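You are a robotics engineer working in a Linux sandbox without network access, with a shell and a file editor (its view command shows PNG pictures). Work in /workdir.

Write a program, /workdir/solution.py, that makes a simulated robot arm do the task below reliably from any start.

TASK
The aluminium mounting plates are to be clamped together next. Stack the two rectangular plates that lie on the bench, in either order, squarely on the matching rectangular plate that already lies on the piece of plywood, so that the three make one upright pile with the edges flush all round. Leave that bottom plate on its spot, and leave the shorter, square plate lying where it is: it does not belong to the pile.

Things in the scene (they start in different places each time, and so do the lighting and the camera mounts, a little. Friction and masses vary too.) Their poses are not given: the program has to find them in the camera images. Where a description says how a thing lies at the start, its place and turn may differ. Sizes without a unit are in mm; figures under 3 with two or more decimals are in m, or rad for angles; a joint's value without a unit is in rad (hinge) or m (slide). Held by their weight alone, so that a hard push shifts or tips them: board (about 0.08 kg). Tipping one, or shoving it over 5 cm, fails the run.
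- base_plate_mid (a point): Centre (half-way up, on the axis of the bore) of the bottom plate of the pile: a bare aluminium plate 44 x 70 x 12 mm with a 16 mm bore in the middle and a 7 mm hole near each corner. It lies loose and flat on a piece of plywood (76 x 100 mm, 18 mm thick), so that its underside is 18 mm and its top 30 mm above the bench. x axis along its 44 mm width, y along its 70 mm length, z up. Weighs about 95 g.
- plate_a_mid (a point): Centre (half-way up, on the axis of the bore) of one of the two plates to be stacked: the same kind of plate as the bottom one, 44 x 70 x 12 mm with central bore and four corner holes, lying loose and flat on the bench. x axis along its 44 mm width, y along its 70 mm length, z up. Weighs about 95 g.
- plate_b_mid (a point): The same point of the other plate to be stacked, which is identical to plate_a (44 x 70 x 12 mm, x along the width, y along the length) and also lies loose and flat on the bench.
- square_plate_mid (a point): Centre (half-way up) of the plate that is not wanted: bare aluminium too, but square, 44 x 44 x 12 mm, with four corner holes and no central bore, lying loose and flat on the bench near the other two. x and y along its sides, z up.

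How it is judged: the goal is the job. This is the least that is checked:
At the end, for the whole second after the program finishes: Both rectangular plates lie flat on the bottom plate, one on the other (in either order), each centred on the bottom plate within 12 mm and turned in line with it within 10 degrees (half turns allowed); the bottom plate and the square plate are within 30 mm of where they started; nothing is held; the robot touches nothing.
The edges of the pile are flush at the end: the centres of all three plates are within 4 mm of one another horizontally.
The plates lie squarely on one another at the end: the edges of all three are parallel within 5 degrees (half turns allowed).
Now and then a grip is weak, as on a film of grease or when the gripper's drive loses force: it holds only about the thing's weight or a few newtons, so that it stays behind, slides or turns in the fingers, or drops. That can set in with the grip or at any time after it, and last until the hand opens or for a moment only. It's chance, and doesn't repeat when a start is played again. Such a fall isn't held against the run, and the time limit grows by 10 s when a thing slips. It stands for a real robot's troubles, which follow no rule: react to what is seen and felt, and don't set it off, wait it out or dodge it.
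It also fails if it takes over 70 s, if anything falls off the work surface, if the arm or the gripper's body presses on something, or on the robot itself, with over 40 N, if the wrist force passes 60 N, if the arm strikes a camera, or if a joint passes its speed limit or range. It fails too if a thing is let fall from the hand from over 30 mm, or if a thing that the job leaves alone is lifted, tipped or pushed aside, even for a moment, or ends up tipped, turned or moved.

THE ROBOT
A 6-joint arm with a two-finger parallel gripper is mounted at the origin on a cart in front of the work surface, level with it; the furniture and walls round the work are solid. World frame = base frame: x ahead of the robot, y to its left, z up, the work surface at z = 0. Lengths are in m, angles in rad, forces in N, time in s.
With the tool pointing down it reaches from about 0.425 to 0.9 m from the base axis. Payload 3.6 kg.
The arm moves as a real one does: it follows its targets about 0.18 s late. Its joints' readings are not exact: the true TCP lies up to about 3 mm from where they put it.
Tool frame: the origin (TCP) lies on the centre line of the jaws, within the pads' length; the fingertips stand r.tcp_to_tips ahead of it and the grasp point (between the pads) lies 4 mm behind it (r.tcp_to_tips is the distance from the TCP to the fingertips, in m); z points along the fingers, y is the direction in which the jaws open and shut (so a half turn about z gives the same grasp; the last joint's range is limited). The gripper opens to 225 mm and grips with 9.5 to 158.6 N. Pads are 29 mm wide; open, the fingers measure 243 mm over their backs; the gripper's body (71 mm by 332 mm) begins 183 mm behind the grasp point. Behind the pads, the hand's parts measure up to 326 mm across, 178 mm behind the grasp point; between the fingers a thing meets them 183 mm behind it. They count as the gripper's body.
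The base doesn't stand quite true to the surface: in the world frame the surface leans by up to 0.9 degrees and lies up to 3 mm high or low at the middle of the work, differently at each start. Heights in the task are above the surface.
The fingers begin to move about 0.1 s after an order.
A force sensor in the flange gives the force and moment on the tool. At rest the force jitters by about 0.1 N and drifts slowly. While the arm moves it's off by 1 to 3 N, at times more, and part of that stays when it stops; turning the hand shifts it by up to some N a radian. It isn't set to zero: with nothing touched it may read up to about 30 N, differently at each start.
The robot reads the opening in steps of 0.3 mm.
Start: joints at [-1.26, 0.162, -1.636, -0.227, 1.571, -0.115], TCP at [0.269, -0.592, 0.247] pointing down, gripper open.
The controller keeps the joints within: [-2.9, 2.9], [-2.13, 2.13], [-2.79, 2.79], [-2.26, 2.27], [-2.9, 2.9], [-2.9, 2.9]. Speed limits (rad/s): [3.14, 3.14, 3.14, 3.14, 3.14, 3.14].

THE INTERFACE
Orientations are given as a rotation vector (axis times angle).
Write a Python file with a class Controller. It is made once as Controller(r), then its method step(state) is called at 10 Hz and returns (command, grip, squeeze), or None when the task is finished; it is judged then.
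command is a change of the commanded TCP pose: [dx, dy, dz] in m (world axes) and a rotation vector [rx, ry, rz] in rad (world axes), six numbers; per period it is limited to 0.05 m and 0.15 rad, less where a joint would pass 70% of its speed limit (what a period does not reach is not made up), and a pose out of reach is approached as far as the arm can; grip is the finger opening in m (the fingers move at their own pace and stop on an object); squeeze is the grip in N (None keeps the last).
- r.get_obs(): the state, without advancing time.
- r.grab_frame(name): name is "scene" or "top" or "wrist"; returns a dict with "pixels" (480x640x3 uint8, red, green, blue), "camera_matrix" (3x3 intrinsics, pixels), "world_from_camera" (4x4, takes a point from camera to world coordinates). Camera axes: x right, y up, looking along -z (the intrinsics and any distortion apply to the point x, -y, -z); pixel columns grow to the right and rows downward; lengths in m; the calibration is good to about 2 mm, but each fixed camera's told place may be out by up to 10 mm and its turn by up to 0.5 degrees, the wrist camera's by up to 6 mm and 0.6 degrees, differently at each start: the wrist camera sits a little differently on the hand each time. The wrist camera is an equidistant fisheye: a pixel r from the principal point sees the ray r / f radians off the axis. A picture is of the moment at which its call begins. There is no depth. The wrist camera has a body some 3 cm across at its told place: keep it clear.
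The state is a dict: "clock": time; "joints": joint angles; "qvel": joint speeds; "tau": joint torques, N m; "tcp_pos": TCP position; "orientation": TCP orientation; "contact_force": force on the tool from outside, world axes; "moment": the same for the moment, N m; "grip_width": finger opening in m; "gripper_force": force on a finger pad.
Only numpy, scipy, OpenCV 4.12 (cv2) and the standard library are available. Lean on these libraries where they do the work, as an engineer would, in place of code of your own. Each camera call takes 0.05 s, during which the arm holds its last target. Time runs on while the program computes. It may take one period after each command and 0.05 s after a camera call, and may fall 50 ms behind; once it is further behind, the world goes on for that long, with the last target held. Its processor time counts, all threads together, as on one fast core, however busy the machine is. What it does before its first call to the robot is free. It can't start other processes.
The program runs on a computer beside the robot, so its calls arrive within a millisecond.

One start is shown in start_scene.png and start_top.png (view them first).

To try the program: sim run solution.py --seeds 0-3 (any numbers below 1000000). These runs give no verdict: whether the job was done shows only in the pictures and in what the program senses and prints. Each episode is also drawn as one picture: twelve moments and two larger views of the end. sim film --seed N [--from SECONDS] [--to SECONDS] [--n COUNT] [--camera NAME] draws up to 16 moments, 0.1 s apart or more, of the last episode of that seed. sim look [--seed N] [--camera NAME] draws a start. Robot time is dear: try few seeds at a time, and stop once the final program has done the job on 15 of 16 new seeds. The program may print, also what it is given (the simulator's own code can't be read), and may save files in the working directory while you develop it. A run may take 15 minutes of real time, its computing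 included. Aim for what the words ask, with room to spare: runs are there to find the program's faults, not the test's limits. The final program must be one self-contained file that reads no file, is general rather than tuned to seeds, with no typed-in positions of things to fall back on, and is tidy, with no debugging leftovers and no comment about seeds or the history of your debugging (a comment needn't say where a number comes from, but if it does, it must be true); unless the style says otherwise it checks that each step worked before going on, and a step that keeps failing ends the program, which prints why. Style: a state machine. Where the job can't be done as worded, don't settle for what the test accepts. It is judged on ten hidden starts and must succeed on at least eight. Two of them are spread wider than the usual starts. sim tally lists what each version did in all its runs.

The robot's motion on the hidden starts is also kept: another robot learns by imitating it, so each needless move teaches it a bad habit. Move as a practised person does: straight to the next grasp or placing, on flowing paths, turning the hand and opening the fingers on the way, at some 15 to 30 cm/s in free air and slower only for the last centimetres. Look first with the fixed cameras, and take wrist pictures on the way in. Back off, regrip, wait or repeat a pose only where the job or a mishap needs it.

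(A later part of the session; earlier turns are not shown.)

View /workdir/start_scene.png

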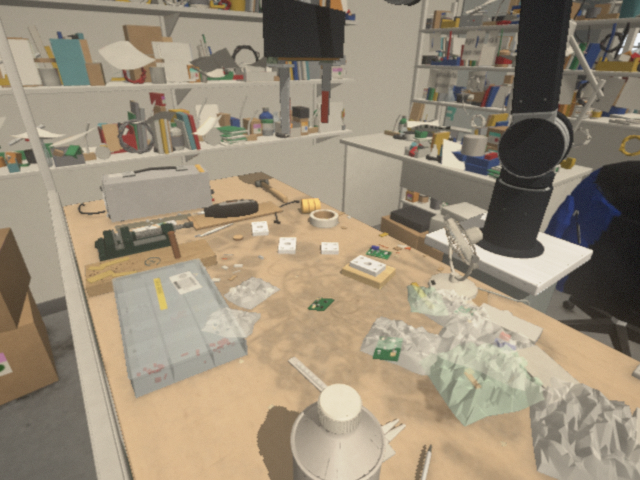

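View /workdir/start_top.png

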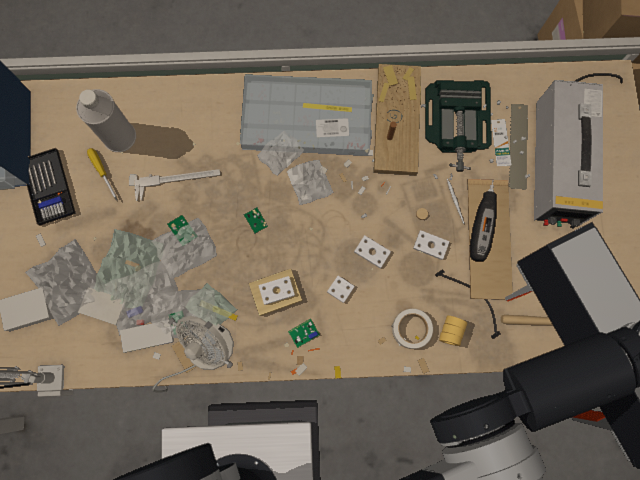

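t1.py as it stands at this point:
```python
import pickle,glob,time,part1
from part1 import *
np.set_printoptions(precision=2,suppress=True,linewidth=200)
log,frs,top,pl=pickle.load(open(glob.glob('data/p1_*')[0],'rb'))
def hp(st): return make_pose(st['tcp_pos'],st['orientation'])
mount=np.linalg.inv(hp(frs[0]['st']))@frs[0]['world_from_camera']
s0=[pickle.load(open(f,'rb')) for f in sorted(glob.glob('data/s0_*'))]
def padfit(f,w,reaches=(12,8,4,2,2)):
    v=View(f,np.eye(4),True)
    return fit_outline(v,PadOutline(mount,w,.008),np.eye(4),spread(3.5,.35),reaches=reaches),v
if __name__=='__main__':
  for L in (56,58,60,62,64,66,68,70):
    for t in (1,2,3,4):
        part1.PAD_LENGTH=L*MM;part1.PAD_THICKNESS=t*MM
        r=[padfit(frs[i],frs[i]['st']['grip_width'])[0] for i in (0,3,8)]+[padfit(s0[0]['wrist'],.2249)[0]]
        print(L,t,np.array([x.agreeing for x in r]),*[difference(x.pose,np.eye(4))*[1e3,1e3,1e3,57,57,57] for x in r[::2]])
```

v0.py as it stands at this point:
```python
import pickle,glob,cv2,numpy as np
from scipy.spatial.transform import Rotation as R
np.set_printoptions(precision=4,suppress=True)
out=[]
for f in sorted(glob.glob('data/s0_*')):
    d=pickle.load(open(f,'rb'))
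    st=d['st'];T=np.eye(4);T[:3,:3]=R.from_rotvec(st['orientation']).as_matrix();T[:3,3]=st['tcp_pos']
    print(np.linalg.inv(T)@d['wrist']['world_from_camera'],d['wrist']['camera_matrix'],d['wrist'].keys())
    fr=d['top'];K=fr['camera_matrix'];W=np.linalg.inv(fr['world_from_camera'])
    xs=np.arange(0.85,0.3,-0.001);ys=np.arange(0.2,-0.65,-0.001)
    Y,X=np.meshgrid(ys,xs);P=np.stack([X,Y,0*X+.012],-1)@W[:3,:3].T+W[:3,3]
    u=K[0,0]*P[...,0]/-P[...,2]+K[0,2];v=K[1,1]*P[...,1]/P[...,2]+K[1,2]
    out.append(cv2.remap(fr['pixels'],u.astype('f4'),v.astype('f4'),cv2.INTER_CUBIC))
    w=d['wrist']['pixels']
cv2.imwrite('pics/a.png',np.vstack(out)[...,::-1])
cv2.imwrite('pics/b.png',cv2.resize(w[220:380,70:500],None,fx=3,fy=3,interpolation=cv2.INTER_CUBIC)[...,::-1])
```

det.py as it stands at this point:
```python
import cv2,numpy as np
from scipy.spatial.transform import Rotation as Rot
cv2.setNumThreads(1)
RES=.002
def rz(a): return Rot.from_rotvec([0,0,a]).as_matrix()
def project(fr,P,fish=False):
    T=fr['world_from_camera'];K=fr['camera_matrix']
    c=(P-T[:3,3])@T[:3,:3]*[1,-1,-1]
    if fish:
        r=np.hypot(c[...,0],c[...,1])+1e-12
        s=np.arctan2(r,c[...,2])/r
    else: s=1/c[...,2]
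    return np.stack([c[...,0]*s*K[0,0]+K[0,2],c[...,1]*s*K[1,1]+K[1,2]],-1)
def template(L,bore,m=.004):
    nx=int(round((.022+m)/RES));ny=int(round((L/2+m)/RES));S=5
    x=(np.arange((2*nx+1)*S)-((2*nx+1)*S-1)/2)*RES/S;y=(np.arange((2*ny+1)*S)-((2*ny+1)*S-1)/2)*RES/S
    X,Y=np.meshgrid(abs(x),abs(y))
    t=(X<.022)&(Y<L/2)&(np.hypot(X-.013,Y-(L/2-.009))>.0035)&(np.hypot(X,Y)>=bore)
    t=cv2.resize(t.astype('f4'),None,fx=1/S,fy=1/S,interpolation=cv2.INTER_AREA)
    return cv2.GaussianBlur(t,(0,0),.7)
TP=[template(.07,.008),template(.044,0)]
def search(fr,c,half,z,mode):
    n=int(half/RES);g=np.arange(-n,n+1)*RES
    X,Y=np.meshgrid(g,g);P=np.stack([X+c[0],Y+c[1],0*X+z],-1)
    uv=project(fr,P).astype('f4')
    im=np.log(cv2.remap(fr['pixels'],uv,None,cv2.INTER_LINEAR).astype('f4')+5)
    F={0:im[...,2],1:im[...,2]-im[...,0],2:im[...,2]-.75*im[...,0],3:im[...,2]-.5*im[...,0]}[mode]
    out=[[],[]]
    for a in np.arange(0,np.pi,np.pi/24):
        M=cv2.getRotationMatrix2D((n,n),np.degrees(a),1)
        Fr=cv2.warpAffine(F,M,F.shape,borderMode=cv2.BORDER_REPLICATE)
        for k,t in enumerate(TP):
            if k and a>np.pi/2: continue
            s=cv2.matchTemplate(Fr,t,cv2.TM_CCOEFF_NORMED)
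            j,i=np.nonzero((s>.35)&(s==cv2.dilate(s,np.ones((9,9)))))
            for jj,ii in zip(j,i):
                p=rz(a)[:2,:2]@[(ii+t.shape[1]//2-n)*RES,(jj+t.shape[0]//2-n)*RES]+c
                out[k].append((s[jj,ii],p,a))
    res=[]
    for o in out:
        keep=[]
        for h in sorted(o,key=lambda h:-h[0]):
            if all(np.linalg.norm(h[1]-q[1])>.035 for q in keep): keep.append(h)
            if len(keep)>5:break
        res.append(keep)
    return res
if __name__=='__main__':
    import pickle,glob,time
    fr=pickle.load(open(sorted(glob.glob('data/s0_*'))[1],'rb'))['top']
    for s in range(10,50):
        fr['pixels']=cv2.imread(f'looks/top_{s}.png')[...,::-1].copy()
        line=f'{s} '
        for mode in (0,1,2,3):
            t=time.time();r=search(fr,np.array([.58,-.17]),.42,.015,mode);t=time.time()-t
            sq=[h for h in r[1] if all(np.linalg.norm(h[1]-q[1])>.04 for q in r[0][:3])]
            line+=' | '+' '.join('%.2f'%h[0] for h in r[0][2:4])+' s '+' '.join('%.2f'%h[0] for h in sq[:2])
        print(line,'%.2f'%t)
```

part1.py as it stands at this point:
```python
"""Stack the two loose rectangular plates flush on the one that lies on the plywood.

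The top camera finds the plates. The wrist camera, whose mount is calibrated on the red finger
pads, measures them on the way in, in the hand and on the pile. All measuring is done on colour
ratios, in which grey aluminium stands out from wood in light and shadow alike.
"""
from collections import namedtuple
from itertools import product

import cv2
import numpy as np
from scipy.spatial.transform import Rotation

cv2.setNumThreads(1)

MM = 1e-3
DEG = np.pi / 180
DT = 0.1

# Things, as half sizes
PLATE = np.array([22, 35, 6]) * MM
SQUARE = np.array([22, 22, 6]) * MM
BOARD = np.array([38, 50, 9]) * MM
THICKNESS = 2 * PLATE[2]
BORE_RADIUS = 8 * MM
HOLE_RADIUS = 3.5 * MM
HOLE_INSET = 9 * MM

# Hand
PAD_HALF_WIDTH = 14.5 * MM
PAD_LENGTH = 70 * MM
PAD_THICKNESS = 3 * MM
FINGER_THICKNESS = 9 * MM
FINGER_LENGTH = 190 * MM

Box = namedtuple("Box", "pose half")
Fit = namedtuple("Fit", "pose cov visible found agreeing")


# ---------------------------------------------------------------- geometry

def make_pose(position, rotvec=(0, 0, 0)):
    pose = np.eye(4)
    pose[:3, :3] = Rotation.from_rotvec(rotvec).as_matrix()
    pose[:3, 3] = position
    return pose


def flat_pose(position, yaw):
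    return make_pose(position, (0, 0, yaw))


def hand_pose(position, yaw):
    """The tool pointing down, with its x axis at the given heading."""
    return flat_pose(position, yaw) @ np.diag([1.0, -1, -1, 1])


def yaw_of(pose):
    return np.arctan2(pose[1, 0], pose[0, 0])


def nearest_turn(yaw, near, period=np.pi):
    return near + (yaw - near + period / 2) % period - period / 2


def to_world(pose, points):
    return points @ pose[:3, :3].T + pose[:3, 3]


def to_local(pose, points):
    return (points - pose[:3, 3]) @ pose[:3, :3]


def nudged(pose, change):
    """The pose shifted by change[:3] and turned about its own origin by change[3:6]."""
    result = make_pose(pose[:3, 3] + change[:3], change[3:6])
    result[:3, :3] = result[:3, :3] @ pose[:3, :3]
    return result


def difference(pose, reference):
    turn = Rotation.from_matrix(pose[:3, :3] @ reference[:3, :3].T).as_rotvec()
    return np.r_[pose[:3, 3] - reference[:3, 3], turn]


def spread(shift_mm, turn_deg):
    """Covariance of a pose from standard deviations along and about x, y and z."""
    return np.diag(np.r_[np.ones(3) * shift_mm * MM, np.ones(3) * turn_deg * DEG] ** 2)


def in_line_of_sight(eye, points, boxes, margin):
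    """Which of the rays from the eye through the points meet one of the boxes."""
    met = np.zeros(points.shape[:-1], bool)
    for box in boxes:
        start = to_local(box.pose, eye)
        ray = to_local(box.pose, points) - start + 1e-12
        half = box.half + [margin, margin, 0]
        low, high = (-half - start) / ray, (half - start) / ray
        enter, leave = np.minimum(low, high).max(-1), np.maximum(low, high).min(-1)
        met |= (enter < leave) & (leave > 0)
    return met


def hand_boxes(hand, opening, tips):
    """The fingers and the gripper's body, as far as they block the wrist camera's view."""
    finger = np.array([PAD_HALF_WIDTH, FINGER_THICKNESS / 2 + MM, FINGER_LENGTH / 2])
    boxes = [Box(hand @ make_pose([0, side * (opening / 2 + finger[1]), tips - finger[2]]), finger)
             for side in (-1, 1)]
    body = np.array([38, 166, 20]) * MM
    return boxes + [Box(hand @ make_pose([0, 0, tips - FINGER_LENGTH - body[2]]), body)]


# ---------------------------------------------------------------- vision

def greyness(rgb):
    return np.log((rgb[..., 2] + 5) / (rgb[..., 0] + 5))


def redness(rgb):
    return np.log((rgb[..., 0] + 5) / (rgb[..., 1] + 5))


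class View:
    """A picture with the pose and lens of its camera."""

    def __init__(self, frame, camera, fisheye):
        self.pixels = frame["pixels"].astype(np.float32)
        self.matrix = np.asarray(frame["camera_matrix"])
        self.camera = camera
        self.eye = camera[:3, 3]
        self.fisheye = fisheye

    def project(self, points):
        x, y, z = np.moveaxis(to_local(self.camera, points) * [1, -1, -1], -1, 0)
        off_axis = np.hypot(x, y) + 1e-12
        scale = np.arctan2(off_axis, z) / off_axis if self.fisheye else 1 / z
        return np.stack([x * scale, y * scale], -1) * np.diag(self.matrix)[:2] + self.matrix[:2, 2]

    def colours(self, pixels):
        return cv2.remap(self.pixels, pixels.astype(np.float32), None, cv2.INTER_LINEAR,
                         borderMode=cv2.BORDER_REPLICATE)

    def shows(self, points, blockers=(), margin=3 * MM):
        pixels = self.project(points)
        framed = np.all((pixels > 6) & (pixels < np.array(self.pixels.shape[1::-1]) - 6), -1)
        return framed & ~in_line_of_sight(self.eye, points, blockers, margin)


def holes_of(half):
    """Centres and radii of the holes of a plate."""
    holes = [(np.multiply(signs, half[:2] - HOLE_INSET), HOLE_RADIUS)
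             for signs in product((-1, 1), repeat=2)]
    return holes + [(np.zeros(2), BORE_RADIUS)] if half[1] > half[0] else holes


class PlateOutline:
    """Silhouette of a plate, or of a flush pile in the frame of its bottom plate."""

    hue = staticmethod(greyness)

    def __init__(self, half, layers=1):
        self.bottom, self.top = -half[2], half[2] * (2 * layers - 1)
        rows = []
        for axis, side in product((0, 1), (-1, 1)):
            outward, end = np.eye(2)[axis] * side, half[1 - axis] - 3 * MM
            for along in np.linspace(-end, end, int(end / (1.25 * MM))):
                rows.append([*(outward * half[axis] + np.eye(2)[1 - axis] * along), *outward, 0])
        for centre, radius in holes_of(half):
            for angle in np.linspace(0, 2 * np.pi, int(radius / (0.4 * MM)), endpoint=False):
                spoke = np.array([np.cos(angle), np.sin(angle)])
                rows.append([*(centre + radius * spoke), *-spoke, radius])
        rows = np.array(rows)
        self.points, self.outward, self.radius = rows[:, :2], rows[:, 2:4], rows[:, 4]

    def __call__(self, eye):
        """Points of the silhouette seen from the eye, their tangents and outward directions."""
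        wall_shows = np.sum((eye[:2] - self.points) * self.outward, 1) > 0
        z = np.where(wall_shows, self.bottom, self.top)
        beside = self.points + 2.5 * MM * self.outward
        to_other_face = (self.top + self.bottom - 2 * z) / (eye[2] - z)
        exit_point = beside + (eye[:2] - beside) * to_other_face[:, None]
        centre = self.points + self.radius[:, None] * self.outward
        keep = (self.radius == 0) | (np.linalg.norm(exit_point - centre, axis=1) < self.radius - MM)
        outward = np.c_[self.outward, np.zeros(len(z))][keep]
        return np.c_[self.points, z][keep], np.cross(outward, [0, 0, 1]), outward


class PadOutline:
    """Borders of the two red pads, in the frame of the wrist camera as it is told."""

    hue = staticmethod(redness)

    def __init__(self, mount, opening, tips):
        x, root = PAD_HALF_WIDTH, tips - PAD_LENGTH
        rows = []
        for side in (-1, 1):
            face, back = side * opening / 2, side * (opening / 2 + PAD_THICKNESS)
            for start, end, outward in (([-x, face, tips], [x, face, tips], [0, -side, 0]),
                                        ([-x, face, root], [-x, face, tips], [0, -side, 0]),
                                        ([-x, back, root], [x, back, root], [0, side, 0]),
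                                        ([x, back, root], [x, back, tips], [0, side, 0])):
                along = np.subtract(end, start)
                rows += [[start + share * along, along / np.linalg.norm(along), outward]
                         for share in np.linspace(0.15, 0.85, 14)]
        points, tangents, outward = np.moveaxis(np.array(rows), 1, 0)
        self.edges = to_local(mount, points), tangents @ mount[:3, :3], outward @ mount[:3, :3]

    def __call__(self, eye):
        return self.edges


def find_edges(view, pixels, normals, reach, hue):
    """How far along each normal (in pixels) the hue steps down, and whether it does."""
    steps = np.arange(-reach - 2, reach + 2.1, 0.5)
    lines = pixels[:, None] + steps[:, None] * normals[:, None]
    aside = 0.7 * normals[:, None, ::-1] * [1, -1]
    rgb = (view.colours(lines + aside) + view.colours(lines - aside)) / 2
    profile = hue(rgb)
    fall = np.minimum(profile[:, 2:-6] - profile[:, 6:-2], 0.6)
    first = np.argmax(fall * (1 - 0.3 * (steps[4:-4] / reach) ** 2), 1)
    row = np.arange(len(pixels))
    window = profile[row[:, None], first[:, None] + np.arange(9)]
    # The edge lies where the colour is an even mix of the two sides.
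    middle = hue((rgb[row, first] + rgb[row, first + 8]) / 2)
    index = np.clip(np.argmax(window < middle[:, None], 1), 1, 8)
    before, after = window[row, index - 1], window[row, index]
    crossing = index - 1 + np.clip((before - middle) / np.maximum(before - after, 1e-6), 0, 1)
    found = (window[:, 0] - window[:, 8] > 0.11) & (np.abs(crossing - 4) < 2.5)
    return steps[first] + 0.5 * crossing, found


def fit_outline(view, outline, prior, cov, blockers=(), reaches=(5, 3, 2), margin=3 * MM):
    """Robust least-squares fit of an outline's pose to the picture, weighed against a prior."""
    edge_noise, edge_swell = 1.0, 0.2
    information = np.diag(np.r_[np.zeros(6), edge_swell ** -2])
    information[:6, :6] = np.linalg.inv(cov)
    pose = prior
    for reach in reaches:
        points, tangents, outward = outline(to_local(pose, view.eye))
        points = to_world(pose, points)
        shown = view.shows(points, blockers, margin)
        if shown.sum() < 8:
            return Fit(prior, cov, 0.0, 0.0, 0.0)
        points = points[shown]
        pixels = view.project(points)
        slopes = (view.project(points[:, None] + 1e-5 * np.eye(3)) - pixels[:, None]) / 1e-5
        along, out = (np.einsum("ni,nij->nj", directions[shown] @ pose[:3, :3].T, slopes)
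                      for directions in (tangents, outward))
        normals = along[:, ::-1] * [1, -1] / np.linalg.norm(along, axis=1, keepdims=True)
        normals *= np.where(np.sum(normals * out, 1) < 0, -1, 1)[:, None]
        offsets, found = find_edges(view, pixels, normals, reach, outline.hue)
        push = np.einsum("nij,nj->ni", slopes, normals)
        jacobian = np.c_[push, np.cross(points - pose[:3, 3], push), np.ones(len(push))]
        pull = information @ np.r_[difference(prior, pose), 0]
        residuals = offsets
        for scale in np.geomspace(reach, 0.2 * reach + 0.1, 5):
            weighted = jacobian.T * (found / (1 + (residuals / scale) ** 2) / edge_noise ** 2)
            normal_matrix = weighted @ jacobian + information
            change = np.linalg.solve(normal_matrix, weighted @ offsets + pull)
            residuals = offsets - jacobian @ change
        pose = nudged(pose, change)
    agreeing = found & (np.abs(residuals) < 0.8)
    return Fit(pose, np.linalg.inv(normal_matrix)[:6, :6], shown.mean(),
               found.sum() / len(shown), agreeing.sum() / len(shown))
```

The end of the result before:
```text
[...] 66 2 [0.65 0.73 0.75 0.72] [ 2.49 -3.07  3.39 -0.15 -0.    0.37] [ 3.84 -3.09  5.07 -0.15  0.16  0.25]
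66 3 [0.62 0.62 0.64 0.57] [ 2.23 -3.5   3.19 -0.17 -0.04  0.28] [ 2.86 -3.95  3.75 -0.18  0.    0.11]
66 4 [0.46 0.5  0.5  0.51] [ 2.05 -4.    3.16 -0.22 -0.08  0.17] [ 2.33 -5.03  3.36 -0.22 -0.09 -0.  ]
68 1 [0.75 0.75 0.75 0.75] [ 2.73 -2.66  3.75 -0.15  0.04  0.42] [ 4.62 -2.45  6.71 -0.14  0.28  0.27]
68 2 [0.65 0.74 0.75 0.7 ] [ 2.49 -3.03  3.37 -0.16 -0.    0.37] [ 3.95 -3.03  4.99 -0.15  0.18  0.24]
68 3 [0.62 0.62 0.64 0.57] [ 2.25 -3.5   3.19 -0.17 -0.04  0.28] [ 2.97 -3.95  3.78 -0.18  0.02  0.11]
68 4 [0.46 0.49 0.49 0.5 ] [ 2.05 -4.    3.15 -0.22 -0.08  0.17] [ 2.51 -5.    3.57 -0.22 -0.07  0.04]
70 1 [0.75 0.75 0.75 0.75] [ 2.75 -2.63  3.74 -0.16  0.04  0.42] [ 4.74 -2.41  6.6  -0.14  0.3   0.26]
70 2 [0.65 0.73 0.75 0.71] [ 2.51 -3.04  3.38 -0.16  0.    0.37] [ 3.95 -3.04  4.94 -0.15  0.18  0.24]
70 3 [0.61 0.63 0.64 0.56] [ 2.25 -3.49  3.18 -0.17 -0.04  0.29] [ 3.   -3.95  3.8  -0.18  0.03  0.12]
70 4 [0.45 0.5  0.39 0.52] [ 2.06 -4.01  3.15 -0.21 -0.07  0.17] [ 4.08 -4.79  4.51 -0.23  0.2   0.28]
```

```bash
cd /workdir; cat > t2.py <<'E'
from t1 import *
part1.PAD_THICKNESS=1*MM;part1.PAD_LENGTH=60*MM
out=[]
for f,w in ((frs[0],.2249),(s0[0]['wrist'],.2249),(frs[8],.09)):
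  fit,v=padfit(f,w)
  for side in (-1,1):
    Z,X=np.meshgrid(np.arange(20,-110,-.2)*MM,np.arange(22,-22,-.2)*MM)
    P=to_world(fit.pose,to_local(mount,np.stack([X,0*X+side*w/2,Z],-1)))
    im=v.colours(v.project(P)).astype('u1')
    for z in range(-100,20,10): cv2.line(im,(int((20-z)*5),0),(int((20-z)*5),10),(0,0,255));cv2.putText(im,str(z),(int((20-z)*5),22),0,.4,(0,0,255))
    out.append(im)
cv2.imwrite('pics/a.png',np.vstack([np.hstack(out[i:i+2]) for i in (0,2,4)])[...,::-1])
E
python3 t2.py
```

View /workdir/pics/a.png

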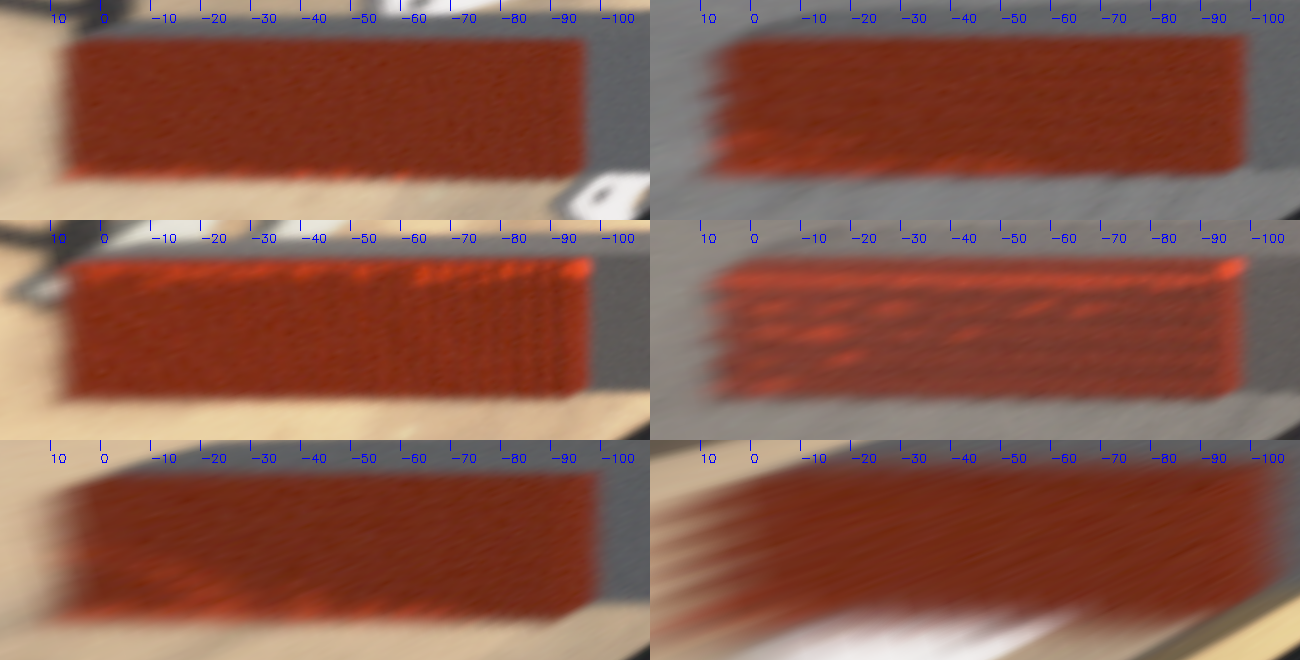

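```bash
cd /workdir; cat > t3.py <<'E'
from t1 import *
from scipy.optimize import least_squares
part1.PAD_THICKNESS=1.5*MM;part1.PAD_LENGTH=102*MM
data=[]
for k,f,w in [(0,frs[i],frs[i]['st']['grip_width']) for i in (0,1,5,7,9,11,29,31)]+[(1,s0[0]['wrist'],.2249)]:
    fit,v=padfit(f,w)
    print(w,fit.agreeing,difference(fit.pose,np.eye(4))*[1e3,1e3,1e3,57,57,57])
    P,T,O=PadOutline(mount,w,.008)(0);P=to_world(fit.pose,P);uv=v.project(P)
    al=v.project(P+1e-4*T)-uv;o=v.project(P+1e-4*O)-uv
    n=al[:,::-1]*[1,-1]/np.linalg.norm(al,axis=1,keepdims=True);n*=np.sign((n*o).sum(1))[:,None]
    off,ok=find_edges(v,uv,n,3,redness);data.append((k,w,v,uv+off[:,None]*n,n,ok))
def res(x):
    part1.PAD_LENGTH,part1.PAD_THICKNESS,part1.PAD_HALF_WIDTH=x[12:15]*MM
    r=[]
    for k,w,v,uv,n,ok in data:
        P=to_world(nudged(np.eye(4),x[6*k:6*k+6]*MM),PadOutline(mount,w+x[15]*MM,.008)(0)[0])
        r.append((((v.project(P)-uv)*n).sum(1)+x[16])*ok)
    return np.concatenate(r)
s=least_squares(res,np.r_[np.zeros(12),102,1.5,14.5,0,0],loss='soft_l1',f_scale=.2)
print(s.x,np.sqrt(np.diag(np.linalg.inv(s.jac.T@s.jac)))*.3,sep='\n');print(s.fun.reshape(-1,8,14).mean(2),s.fun.std())
E
python3 t3.py
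```

```text
0.224924 0.8035714285714286 [ 3.59 -3.38  5.   -0.16  0.14  0.27]
0.216614 0.8035714285714286 [ 3.64 -3.39  5.03 -0.15  0.15  0.28]
0.09002500000000001 0.9732142857142857 [ 4.92 -3.03  7.44 -0.18  0.36  0.25]
0.09002500000000001 0.9910714285714286 [ 4.79 -3.06  7.59 -0.17  0.3   0.14]
0.09002500000000001 1.0 [ 4.98 -3.09  7.43 -0.19  0.34  0.09]
0.09002500000000001 0.9732142857142857 [ 4.7  -3.01  7.47 -0.19  0.28  0.12]
0.070081 0.9553571428571429 [ 4.94 -3.09  8.09 -0.17  0.31  0.03]
0.070081 0.9732142857142857 [ 5.19 -3.07  8.19 -0.19  0.37  0.06]
0.2249 0.7678571428571429 [-1.68 -2.46  4.52 -0.12  0.09  0.18]
[  4.03  -3.05   3.17  -3.38   4.69   6.99  -2.71  -2.08   2.86  -2.76  -0.99   5.16 102.     2.41  13.58   0.59  -0.29]
[0.07 0.31 0.2  1.19 0.26 0.4  0.33 0.6  0.23 2.34 1.09 0.63 0.26 0.21 0.09 0.25 0.18]
[[-0.   -0.01 -0.01 -0.18  0.07  0.28  0.17  0.31]
 [ 0.02  0.05  0.05 -0.15  0.08  0.22  0.21  0.34]
 [ 0.09 -0.29 -0.07 -0.11 -0.37  0.3  -0.05  0.14]
 [ 0.08 -0.1  -0.07 -0.09  0.22  0.26 -0.05  0.08]
 [ 0.02 -0.14 -0.08 -0.11  0.08  0.01 -0.08  0.14]
 [-0.16 -0.12 -0.05 -0.1   0.03  0.24 -0.03  0.1 ]
 [-0.41 -0.33 -0.05 -0.05 -0.27  0.03 -0.06  0.07]
 [-0.09 -0.49 -0.02 -0.04 -0.11 -0.09 -0.05  0.06]
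 [-0.03 -0.04 -0.02 -0.06  0.01  0.3   0.02  0.27]] 0.211956765573631
```

```bash
cd /workdir; cat > t4.py <<'E'
from t1 import *
part1.PAD_LENGTH=102*MM
for hw,t in((14.5,1.5),(13.6,2.4),(13.5,2),(13.5,2.5),(13.5,3)):
    part1.PAD_THICKNESS=t*MM;part1.PAD_HALF_WIDTH=hw*MM
    print('hw',hw,t)
    for i in (0,1,3,5,9,29):
        fit,v=padfit(frs[i],frs[i]['st']['grip_width']);C=np.linalg.inv(fit.pose)
        f=frs[13];v=View(f,f['world_from_camera']@C,True)
        r=fit_outline(v,PlateOutline(PLATE),flat_pose([.524,-.226,.006],0),spread(8,[.5,.5,5]),reaches=(12,8,4,2,2))
        f=frs[18];v=View(f,f['world_from_camera']@C,True);H=hp(f['st'])
        h=fit_outline(v,PlateOutline(PLATE),H@make_pose([0,0,.002],[0,0,np.pi/2]),spread(8,[.5,.5,5]),hand_boxes(H,.044,.008),reaches=(12,8,4,2,2))
        print(i,'%.2f'%fit.agreeing,difference(fit.pose,np.eye(4))*[1e3,1e3,1e3,57,57,57],r.pose[:3,3]*1e3,'held',to_local(H,h.pose[:3,3])*1e3, '%.2f'%((yaw_of(h.pose)-yaw_of(H))/DEG))
part1.PAD_THICKNESS=2.4*MM;part1.PAD_HALF_WIDTH=13.6*MM
C=np.linalg.inv(padfit(frs[0],.2249)[0].pose)
for inset in (8,8.5,9,9.5,10):
  part1.HOLE_INSET=inset*MM;print(inset)
  for i in range(6,14) if inset==9 else (9,13):
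    f=frs[i];v=View(f,f['world_from_camera']@C,True);H=hp(f['st']);t=time.time()
    r=fit_outline(v,PlateOutline(PLATE),flat_pose([.522,-.226,.006],0),spread(8,[.5,.5,5]),hand_boxes(H,.09,.008),reaches=(8,4,2))
    print(i,difference(r.pose,np.eye(4))*[1e3,1e3,1e3,57,57,57],np.array(r[2:]),np.sqrt(np.diag(r.cov))*[1e3,1e3,1e3,57,57,57],'%.4f'%(time.time()-t))
E
python3 t4.py
```

```text
hw 14.5 1.5
0 0.80 [ 3.59 -3.38  5.   -0.16  0.14  0.27] [ 518.56 -227.45    6.58] held [  8.2    1.1  -23.44] -89.08
1 0.80 [ 3.64 -3.39  5.03 -0.15  0.15  0.28] [ 518.58 -227.41    6.56] held [  8.18   1.09 -23.43] -89.08
3 0.95 [ 4.54 -3.3   6.37 -0.17  0.28  0.16] [ 518.74 -227.11    5.25] held [  7.86   0.95 -22.14] -89.01
5 0.97 [ 4.92 -3.03  7.44 -0.18  0.36  0.25] [ 518.73 -226.68    4.26] held [  7.47   1.09 -21.27] -89.22
9 1.00 [ 4.98 -3.09  7.43 -0.19  0.34  0.09] [ 518.78 -226.77    4.23] held [  7.54   1.21 -21.29] -89.19
29 0.96 [ 4.94 -3.09  8.09 -0.17  0.31  0.03] [ 518.9  -226.52    3.67] held [  7.31   0.89 -20.73] -89.00
hw 13.6 2.4
0 1.00 [ 3.41 -3.01  3.79 -0.17  0.14  0.38] [ 518.41 -227.44    7.77] held [  8.38   2.34 -25.27] 269.83
1 1.00 [ 3.51 -3.04  3.81 -0.16  0.16  0.37] [ 518.44 -227.39    7.74] held [  8.35   2.32 -25.28] 269.83
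3 0.99 [ 3.92 -3.19  4.23 -0.15  0.2   0.29] [ 518.57 -227.4     7.34] held [  8.34   2.08 -24.85] 269.93
5 1.00 [ 4.24 -2.98  4.5  -0.16  0.3   0.47] [ 518.45 -227.18    7.04] held [  8.16   2.21 -24.61] 269.74
9 1.00 [ 4.25 -3.09  4.65 -0.17  0.26  0.24] [ 518.57 -227.27    6.89] held [  8.2    2.07 -24.42] 269.99
29 1.00 [ 4.12 -3.12  4.36 -0.14  0.24  0.28] [ 518.59 -227.26    7.25] held [  8.2    2.07 -24.78] 269.94
hw 13.5 2
0 1.00 [ 3.6  -2.92  4.25 -0.18  0.17  0.37] [ 518.47 -227.27    7.3 ] held [  8.2    2.27 -24.81] 269.83
1 1.00 [ 3.63 -2.93  4.25 -0.18  0.17  0.36] [ 518.49 -227.26    7.32] held [  8.19   2.25 -24.82] 269.83
3 1.00 [ 4.12 -3.02  5.1  -0.15  0.23  0.29] [ 518.63 -227.04    6.52] held [  8.01   2.03 -24.1 ] 269.92
5 1.00 [ 4.46 -2.71  5.62 -0.16  0.33  0.48] [ 518.51 -226.74    6.07] held [  7.71   2.15 -23.65] 269.72
9 1.00 [ 4.48 -2.87  5.78 -0.18  0.29  0.24] [ 518.64 -226.84    5.85] held [  7.8    2.01 -23.46] 269.96
29 1.00 [ 4.38 -2.79  5.84 -0.16  0.27  0.27] [ 518.69 -226.71    5.87] held [  7.67   1.98 -23.48] 269.93
hw 13.5 2.5
0 1.00 [ 3.38 -3.03  3.66 -0.17  0.14  0.38] [ 518.4  -227.45    7.89] held [  8.36   2.31 -25.27] 269.86
1 1.00 [ 3.44 -3.    3.66 -0.17  0.15  0.37] [ 518.43 -227.44    7.89] held [  8.36   2.31 -25.37] 269.83
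3 1.00 [ 3.81 -3.19  3.97 -0.15  0.19  0.3 ] [ 518.56 -227.42    7.58] held [  8.37   2.19 -25.12] 269.89
5 1.00 [ 4.15 -3.01  4.16 -0.14  0.29  0.49] [ 518.43 -227.23    7.39] held [  8.23   2.24 -24.98] 269.73
9 1.00 [ 4.16 -3.1   4.3  -0.17  0.25  0.27] [ 518.54 -227.34    7.26] held [  8.27   2.1  -24.76] 269.95
29 1.00 [ 3.97 -3.1   3.92 -0.15  0.21  0.31] [ 518.57 -227.33    7.64] held [  8.28   2.09 -25.16] 269.92
hw 13.5 3
0 0.99 [ 3.14 -3.06  3.07 -0.17  0.1   0.38] [ 518.36 -227.63    8.42] held [  8.54   2.35 -25.84] 269.90
1 1.00 [ 3.14 -3.14  3.05 -0.15  0.1   0.37] [ 518.38 -227.61    8.48] held [  8.54   2.35 -25.92] 269.90
3 1.00 [ 3.55 -3.23  2.87 -0.16  0.15  0.33] [ 518.48 -227.75    8.58] held [  8.69   2.26 -26.08] 269.88
5 1.00 [ 3.91 -3.27  2.65 -0.13  0.27  0.47] [ 518.32 -227.72    8.81] held [  8.69   2.33 -26.32] 269.76
9 1.00 [ 3.83 -3.26  2.81 -0.15  0.22  0.3 ] [ 518.43 -227.75    8.65] held [  8.69   2.22 -26.15] 269.93
29 1.00 [ 3.68 -3.36  2.01 -0.15  0.19  0.31] [ 518.42 -227.95    9.35] held [  8.93   2.32 -26.94] 269.91
8
9 [ 518.63 -227.48    8.53    0.01   -0.05    1.15] [1.   0.95 0.87] [0.17 0.54 2.05 0.49 0.48 0.4 ] 0.0028
13 [ 518.41 -227.46    7.8     0.03   -0.04    1.1 ] [1.   0.95 0.86] [0.14 0.49 1.46 0.48 0.47 0.32] 0.0028
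8.5
9 [ 518.63 -227.42    8.37    0.     -0.05    1.14] [1.   0.97 0.89] [0.17 0.53 2.03 0.49 0.48 0.39] 0.0028
13 [ 518.42 -227.42    7.7     0.02   -0.05    1.12] [1.   0.98 0.87] [0.14 0.47 1.43 0.48 0.47 0.31] 0.0028
9
6 [ 518.04 -226.15    5.33    0.03   -0.02    0.99] [0.29 0.29 0.29] [0.99 2.83 5.63 0.49 0.49 1.38] 0.0025
7 [ 517.98 -227.84    9.16    0.06   -0.03    1.  ] [0.9 0.9 0.9] [0.39 1.06 2.65 0.49 0.48 0.52] 0.0027
8 [ 518.47 -227.48    8.69   -0.02    0.07    1.28] [1.   0.99 0.95] [0.22 0.67 2.2  0.48 0.48 0.4 ] 0.0029
9 [ 518.63 -227.41    8.31    0.02   -0.06    1.13] [1.   0.98 0.91] [0.17 0.52 1.99 0.49 0.48 0.38] 0.0029
10 [ 518.61 -227.37    8.15    0.04   -0.03    1.03] [1.   0.98 0.9 ] [0.16 0.5  1.85 0.49 0.48 0.36] 0.0028
11 [ 518.52 -227.41    8.01    0.03   -0.05    1.04] [1.   0.98 0.89] [0.15 0.48 1.66 0.48 0.48 0.34] 0.0027
12 [ 518.5  -227.35    7.68    0.02   -0.02    1.19] [1.   0.99 0.88] [0.14 0.47 1.5  0.48 0.47 0.32] 0.0027
13 [ 518.42 -227.44    7.75    0.04   -0.05    1.11] [1.   0.99 0.88] [0.14 0.47 1.42 0.48 0.47 0.31] 0.0029
9.5
9 [ 518.64 -227.38    8.22    0.03   -0.05    1.15] [1.   1.   0.95] [0.16 0.5  1.92 0.49 0.48 0.37] 0.0029
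13 [ 518.42 -227.41    7.73    0.02   -0.04    1.1 ] [1.   1.   0.91] [0.14 0.45 1.4  0.48 0.47 0.31] 0.0028
10
9 [ 518.63 -227.56    8.75    0.05   -0.04    1.15] [1. 1. 1.] [0.16 0.47 1.84 0.48 0.48 0.37] 0.0028
13 [ 518.41 -227.57    8.11    0.07   -0.04    1.11] [1.   1.   0.95] [0.14 0.43 1.34 0.47 0.47 0.31] 0.0027
```

```bash
cd /workdir; sed -i 's/^HOLE_INSET = .*/HOLE_INSET = 10 * MM/; s/^PAD_HALF_WIDTH = .*/FINGER_HALF_WIDTH = 14.5 * MM/; s/^PAD_LENGTH = .*/RED_PAD = np.array([27, 2, 102]) * MM  # width, thickness and length of what shows red/; /^PAD_THICKNESS/d; s/np.array(\[PAD_HALF_WIDTH, /np.array([FINGER_HALF_WIDTH, /; s/x, root = PAD_HALF_WIDTH, tips - PAD_LENGTH/x, root = RED_PAD[0] \/ 2, tips - RED_PAD[2]/; s/PAD_THICKNESS/RED_PAD[1]/' part1.py
cat > part2.py <<'E'


def grid(half_x, half_y, cell):
    """Points of a horizontal grid about the origin: columns along x, rows along y."""
    x, y = (np.arange(-round(half / cell), round(half / cell) + 1) * cell for half in (half_x, half_y))
    return np.stack(np.broadcast_arrays(x, y[:, None], 0.0), -1)


def plate_template(half):
    """A plate from above, with a rim of background."""
    cells = grid(half[0] + 4 * MM, half[1] + 4 * MM, CELL)[..., :2]
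    depth = np.min(half[:2] - np.abs(cells), -1)
    for centre, radius in holes_of(half):
        depth = np.minimum(depth, np.linalg.norm(cells - centre, axis=-1) - radius)
    return cv2.GaussianBlur(np.clip(depth / CELL + 0.5, 0, 1).astype(np.float32), (0, 0), 0.7)


def search_plates(view, half, centre, radius, blockers=(), yaws=None, count=8):
    """The best matches (score, pose) of a plate lying flat within a radius of a point."""
    template = plate_template(half)
    points = grid(radius + 45 * MM, radius + 45 * MM, CELL) + centre + [0, 0, half[2] / 2]
    image = greyness(view.colours(view.project(points)))
    if blockers:
        shown = view.shows(points, blockers, MM)
        if shown.sum() < template.size:
            return []
        wood, metal = np.percentile(image[shown], [30, 97])
        image = np.where(shown, np.clip(image, wood, None), (wood + metal) / 2).astype(np.float32)
    middle = len(image) // 2
    matches = []
    for yaw in np.arange(0, np.pi, 7.5 * DEG) if yaws is None else yaws:
        turn = cv2.getRotationMatrix2D((middle, middle), yaw / DEG, 1)
        turned = cv2.warpAffine(image, turn, image.shape, borderMode=cv2.BORDER_REPLICATE)
        scores = cv2.matchTemplate(turned, template, cv2.TM_CCOEFF_NORMED)
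        peaks = np.argwhere((scores > 0.3) & (scores == cv2.dilate(scores, np.ones((9, 9)))))
        offsets = (peaks + np.array(template.shape) // 2 - middle)[:, ::-1] * CELL
        places = to_world(flat_pose(centre, yaw), np.c_[offsets, np.zeros(len(peaks))])
        matches += [(scores[row, column], place, yaw) for (row, column), place, offset
                    in zip(peaks, places, offsets) if np.hypot(*offset) < radius]
    best = []
    for score, place, yaw in sorted(matches, key=lambda match: -match[0]):
        if all(np.linalg.norm(place - pose[:3, 3]) > 25 * MM for _, pose in best):
            best.append((float(score), flat_pose(place, yaw)))
            if len(best) == count:
                break
    return best


def find_board(view, plate):
    """The strength and pose of the board outline that best surrounds a plate."""
    best = (-1.0, None)
    for turn in np.arange(-15, 16, 3) * DEG:
        frame = flat_pose([*plate[:2, 3], 2 * BOARD[2]], yaw_of(plate) + turn)
        points = to_world(frame, grid(64 * MM, 64 * MM, MM))
        image = np.log(view.colours(view.project(points)) + 5)
        strength, shift = 1.0, np.zeros(3)
        for axis in (0, 1):
            across, along = (round(BOARD[i] / MM) for i in (axis, 1 - axis))
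            strip = np.moveaxis(image, axis, 0)[64 - along + 10:64 + along - 9]
            step = np.median(strip[:, 3:] - strip[:, :-3], axis=0)
            edge = np.abs(step).max(1) + 2 * np.ptp(step, axis=1)
            shifts = np.arange(-9, 10)
            pair = np.minimum(edge[63 + shifts - across], edge[62 + shifts + across])
            strength *= np.sqrt(pair.max())
            shift[axis] = shifts[pair.argmax()] * MM
        if strength > best[0]:
            best = (strength, frame @ make_pose(shift - [0, 0, BOARD[2]]))
    return best
E
sed -i 's/^DT = 0.1/DT = 0.1\nCELL = 2 * MM  # of the top-down pictures in which plates are searched/' part1.py
cat part1.py part2.py > vis.py
cat > t5.py <<'E'
from vis import *
import pickle,glob,time
np.set_printoptions(precision=2,suppress=True,linewidth=200)
fr=pickle.load(open(sorted(glob.glob('data/s0_*'))[1],'rb'))['top']
ims=[]
for s in range(10,50):
    fr['pixels']=cv2.imread(f'looks/top_{s}.png')[...,::-1].copy()
    t=time.time();v=View(fr,fr['world_from_camera'],False)
    m=search_plates(v,PLATE,np.array([.6,-.15,.012]),.4);t1=time.time()
    F=[fit_outline(v,PlateOutline(PLATE),p,spread([3,3,1],[.3,.3,5]),reaches=(2,2)) for _,p in m[:6]]
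    t2=time.time();B=[find_board(v,f.pose) for f in F[:3]]
    o=np.argsort([-f.pose[1,3] for f in F[:3]])
    print(s,np.array([x[0] for x in m[:6]]),np.array([f.agreeing for f in F]),np.array([B[i][0] for i in o]),F[o[0]].pose[:2,3],difference(B[o[0]][1],F[o[0]].pose)[[0,1,5]]*[1e3,1e3,57],'%.2f %.2f %.2f'%(t1-t,t2-t1,time.time()-t2))
    if s in(10,11,20,23,27,49):
        ims.append(np.clip((greyness(v.pixels)[130:370,190:510]+.6)*400,0,255).astype('u1'))
cv2.imwrite('pics/a.png',cv2.resize(np.vstack([np.hstack(ims[:3]),np.hstack(ims[3:])]),None,fx=1.8,fy=1.8))
E
python3 t5.py
```

View /workdir/pics/a.png

```text
10 [0.97 0.95 0.94 0.58 0.56 0.56] [0.98 1.   1.   0.28 0.34 0.36] [0.35 0.02 0.05] [ 0.54 -0.04] [-2.19  2.86 -5.97] 0.10 0.01 0.04
11 [0.93 0.93 0.92 0.57 0.56 0.55] [0.9  0.94 1.   0.4  0.41 0.37] [0.42 0.04 0.03] [ 0.43 -0.05] [ 1.78 -6.47  5.97] 0.09 0.01 0.04
12 [0.98 0.96 0.95 0.59 0.57 0.56] [1.   1.   0.98 0.   0.41 0.45] [0.5  0.02 0.02] [0.57 0.01] [-1.94  1.11  5.97] 0.09 0.01 0.04
13 [0.92 0.91 0.89 0.6  0.59 0.59] [0.97 1.   0.99 0.4  0.   0.37] [0.35 0.02 0.03] [ 0.51 -0.14] [ 2.63 -6.17  8.95] 0.09 0.01 0.04
14 [0.97 0.93 0.86 0.55 0.54 0.54] [0.99 0.98 0.97 0.39 0.4  0.34] [0.36 0.03 0.02] [ 0.57 -0.  ] [-4.03 -3.13 -2.98] 0.10 0.01 0.04
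15 [0.94 0.93 0.93 0.72 0.61 0.6 ] [0.98 0.99 1.   0.   0.29 0.44] [0.3  0.03 0.04] [ 0.62 -0.03] [-3.53  2.74  2.98] 0.09 0.01 0.04
16 [0.95 0.93 0.77 0.57 0.55 0.55] [1.   0.99 0.   0.39 0.36 0.41] [0.3  0.02 0.02] [ 0.6  -0.15] [-6.73  6.31 -5.97] 0.08 0.01 0.04
17 [0.94 0.93 0.91 0.69 0.63 0.61] [1.   0.97 1.   0.   0.4  0.4 ] [0.31 0.02 0.02] [ 0.48 -0.02] [ 2.    0.12 -2.98] 0.08 0.01 0.04
18 [0.98 0.97 0.96 0.56 0.55 0.55] [1.   1.   1.   0.41 0.39 0.35] [0.56 0.03 0.05] [0.5  0.04] [-7.94 -1.38 -0.  ] 0.08 0.01 0.04
19 [0.98 0.95 0.93 0.6  0.58 0.55] [1.   1.   0.97 0.29 0.43 0.4 ] [0.39 0.04 0.02] [ 0.5  -0.01] [-1.9  -4.63 -0.  ] 0.07 0.01 0.04
20 [0.96 0.95 0.92 0.56 0.55 0.55] [0.95 0.94 1.   0.4  0.39 0.41] [0.31 0.03 0.02] [ 0.61 -0.05] [-6.22  3.64 -5.97] 0.07 0.01 0.04
21 [0.95 0.94 0.94 0.62 0.57 0.56] [0.95 1.   0.97 0.3  0.39 0.43] [0.49 0.02 0.03] [ 0.54 -0.07] [-6.21 -5.95  5.97] 0.07 0.01 0.04
22 [0.98 0.96 0.92 0.77 0.57 0.57] [1.   1.   0.97 0.11 0.37 0.32] [0.46 0.02 0.05] [ 0.49 -0.06] [-2.04 -7.34 -5.97] 0.08 0.01 0.04
23 [0.95 0.93 0.91 0.63 0.59 0.56] [0.91 0.95 1.   0.17 0.43 0.41] [0.49 0.03 0.06] [0.65 0.01] [-6.23 -5.76  5.97] 0.08 0.01 0.04
24 [0.95 0.94 0.87 0.75 0.56 0.56] [0.99 0.98 1.   0.   0.33 0.34] [0.45 0.04 0.03] [ 0.44 -0.13] [-2.7  -0.86  5.97] 0.08 0.01 0.04
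25 [0.96 0.94 0.92 0.59 0.58 0.56] [1.   0.94 0.99 0.31 0.37 0.41] [0.3  0.04 0.06] [ 0.49 -0.06] [ 4.28  1.29 -5.97] 0.08 0.01 0.04
26 [0.96 0.95 0.94 0.57 0.56 0.56] [1.   1.   1.   0.32 0.41 0.35] [0.39 0.02 0.03] [ 0.51 -0.03] [-6.02 -3.58  5.97] 0.08 0.01 0.04
27 [0.97 0.95 0.92 0.56 0.55 0.55] [0.97 0.97 1.   0.41 0.44 0.4 ] [0.39 0.03 0.03] [ 0.56 -0.01] [-8.02 -4.96  2.98] 0.08 0.01 0.04
28 [0.95 0.93 0.93 0.59 0.56 0.56] [1.   1.   0.95 0.44 0.4  0.4 ] [0.42 0.03 0.02] [0.61 0.11] [ 2.39 -3.78 -8.95] 0.08 0.01 0.04
29 [0.96 0.95 0.93 0.57 0.55 0.54] [1.   1.   1.   0.41 0.37 0.35] [0.37 0.01 0.02] [ 0.57 -0.16] [3.82 2.33 2.98] 0.08 0.01 0.04
30 [0.94 0.94 0.94 0.6  0.56 0.56] [0.91 0.99 1.   0.32 0.41 0.41] [0.44 0.02 0.03] [ 0.48 -0.08] [-7.28 -4.37  5.97] 0.08 0.01 0.04
31 [0.95 0.94 0.91 0.77 0.57 0.56] [0.93 0.99 0.99 0.   0.42 0.4 ] [0.37 0.03 0.02] [ 0.43 -0.09] [-4.84  4.2   5.97] 0.08 0.01 0.04
32 [0.96 0.95 0.94 0.59 0.56 0.55] [1.   1.   1.   0.42 0.41 0.34] [0.3  0.02 0.03] [ 0.45 -0.03] [-4.38 -5.73 -2.98] 0.08 0.01 0.04
33 [0.94 0.93 0.9  0.56 0.55 0.55] [0.88 0.86 0.99 0.34 0.41 0.36] [0.5  0.04 0.02] [ 0.51 -0.  ] [-3.99  0.3  -0.  ] 0.09 0.01 0.04
34 [0.95 0.93 0.92 0.7  0.62 0.6 ] [0.96 0.99 1.   0.   0.33 0.38] [0.39 0.04 0.02] [ 0.57 -0.14] [-3.   -4.   -5.97] 0.09 0.01 0.04
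35 [0.96 0.95 0.93 0.6  0.59 0.58] [1.   1.   1.   0.   0.29 0.39] [0.26 0.01 0.03] [ 0.49 -0.1 ] [ 1.19  6.21 -8.95] 0.09 0.01 0.04
36 [0.97 0.97 0.96 0.75 0.59 0.57] [1.   1.   0.98 0.33 0.29 0.3 ] [0.29 0.03 0.02] [ 0.53 -0.02] [-5.73 -1.07 -5.97] 0.09 0.01 0.04
37 [0.95 0.95 0.94 0.75 0.56 0.56] [1.   1.   1.   0.   0.41 0.39] [0.33 0.02 0.02] [ 0.58 -0.11] [-0.71  1.22  8.95] 0.09 0.01 0.04
38 [0.93 0.92 0.92 0.73 0.6  0.59] [1.   0.98 1.   0.   0.4  0.31] [0.37 0.02 0.02] [ 0.51 -0.06] [-9.14  4.74  0.  ] 0.09 0.01 0.04
39 [0.96 0.96 0.92 0.76 0.55 0.55] [1.   1.   0.97 0.   0.39 0.32] [0.29 0.02 0.04] [ 0.6  -0.17] [-6.7  -4.02  2.98] 0.09 0.01 0.04
40 [0.95 0.94 0.93 0.58 0.58 0.56] [1.   1.   0.98 0.41 0.4  0.41] [0.37 0.02 0.02] [ 0.54 -0.05] [-7.19 -3.65  2.98] 0.09 0.01 0.04
41 [0.97 0.96 0.93 0.56 0.56 0.55] [1.   0.97 1.   0.41 0.36 0.37] [0.5  0.03 0.03] [ 0.53 -0.03] [-7.26 -0.54  0.  ] 0.09 0.01 0.04
42 [0.98 0.96 0.92 0.72 0.62 0.58] [1.   1.   1.   0.   0.28 0.41] [0.42 0.02 0.02] [0.48 0.05] [ 4.65 -4.29 -5.97] 0.08 0.01 0.04
43 [0.97 0.94 0.94 0.75 0.57 0.56] [1.   1.   1.   0.04 0.36 0.43] [0.29 0.03 0.02] [ 0.55 -0.17] [-5.02  3.98  2.98] 0.09 0.01 0.04
44 [0.96 0.95 0.95 0.55 0.54 0.54] [1.   1.   0.97 0.41 0.4  0.38] [0.5  0.04 0.02] [ 0.49 -0.01] [ 3.88 -3.74  2.98] 0.09 0.01 0.05
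45 [0.96 0.93 0.93 0.6  0.55 0.55] [0.93 0.91 1.   0.43 0.36 0.37] [0.5  0.02 0.04] [ 0.5  -0.04] [-1.38 -4.8   0.  ] 0.09 0.01 0.04
46 [0.93 0.92 0.89 0.76 0.57 0.56] [1.   0.97 0.92 0.   0.36 0.39] [0.38 0.04 0.03] [0.6  0.02] [-9.85 -0.26 -2.98] 0.09 0.01 0.05
47 [0.94 0.84 0.83 0.55 0.54 0.54] [1.   0.96 0.92 0.4  0.36 0.4 ] [0.48 0.03 0.03] [0.63 0.08] [-8.92 -1.16 -5.97] 0.09 0.01 0.05
48 [0.96 0.96 0.89 0.75 0.56 0.55] [0.98 1.   0.98 0.   0.42 0.36] [0.35 0.02 0.03] [ 0.58 -0.06] [-6.59 -6.45 -0.  ] 0.09 0.01 0.04
49 [0.95 0.94 0.93 0.61 0.57 0.56] [1.   1.   0.98 0.36 0.39 0.41] [0.35 0.02 0.03] [ 0.51 -0.06] [-5.36  4.61 -8.95] 0.10 0.01 0.04
```

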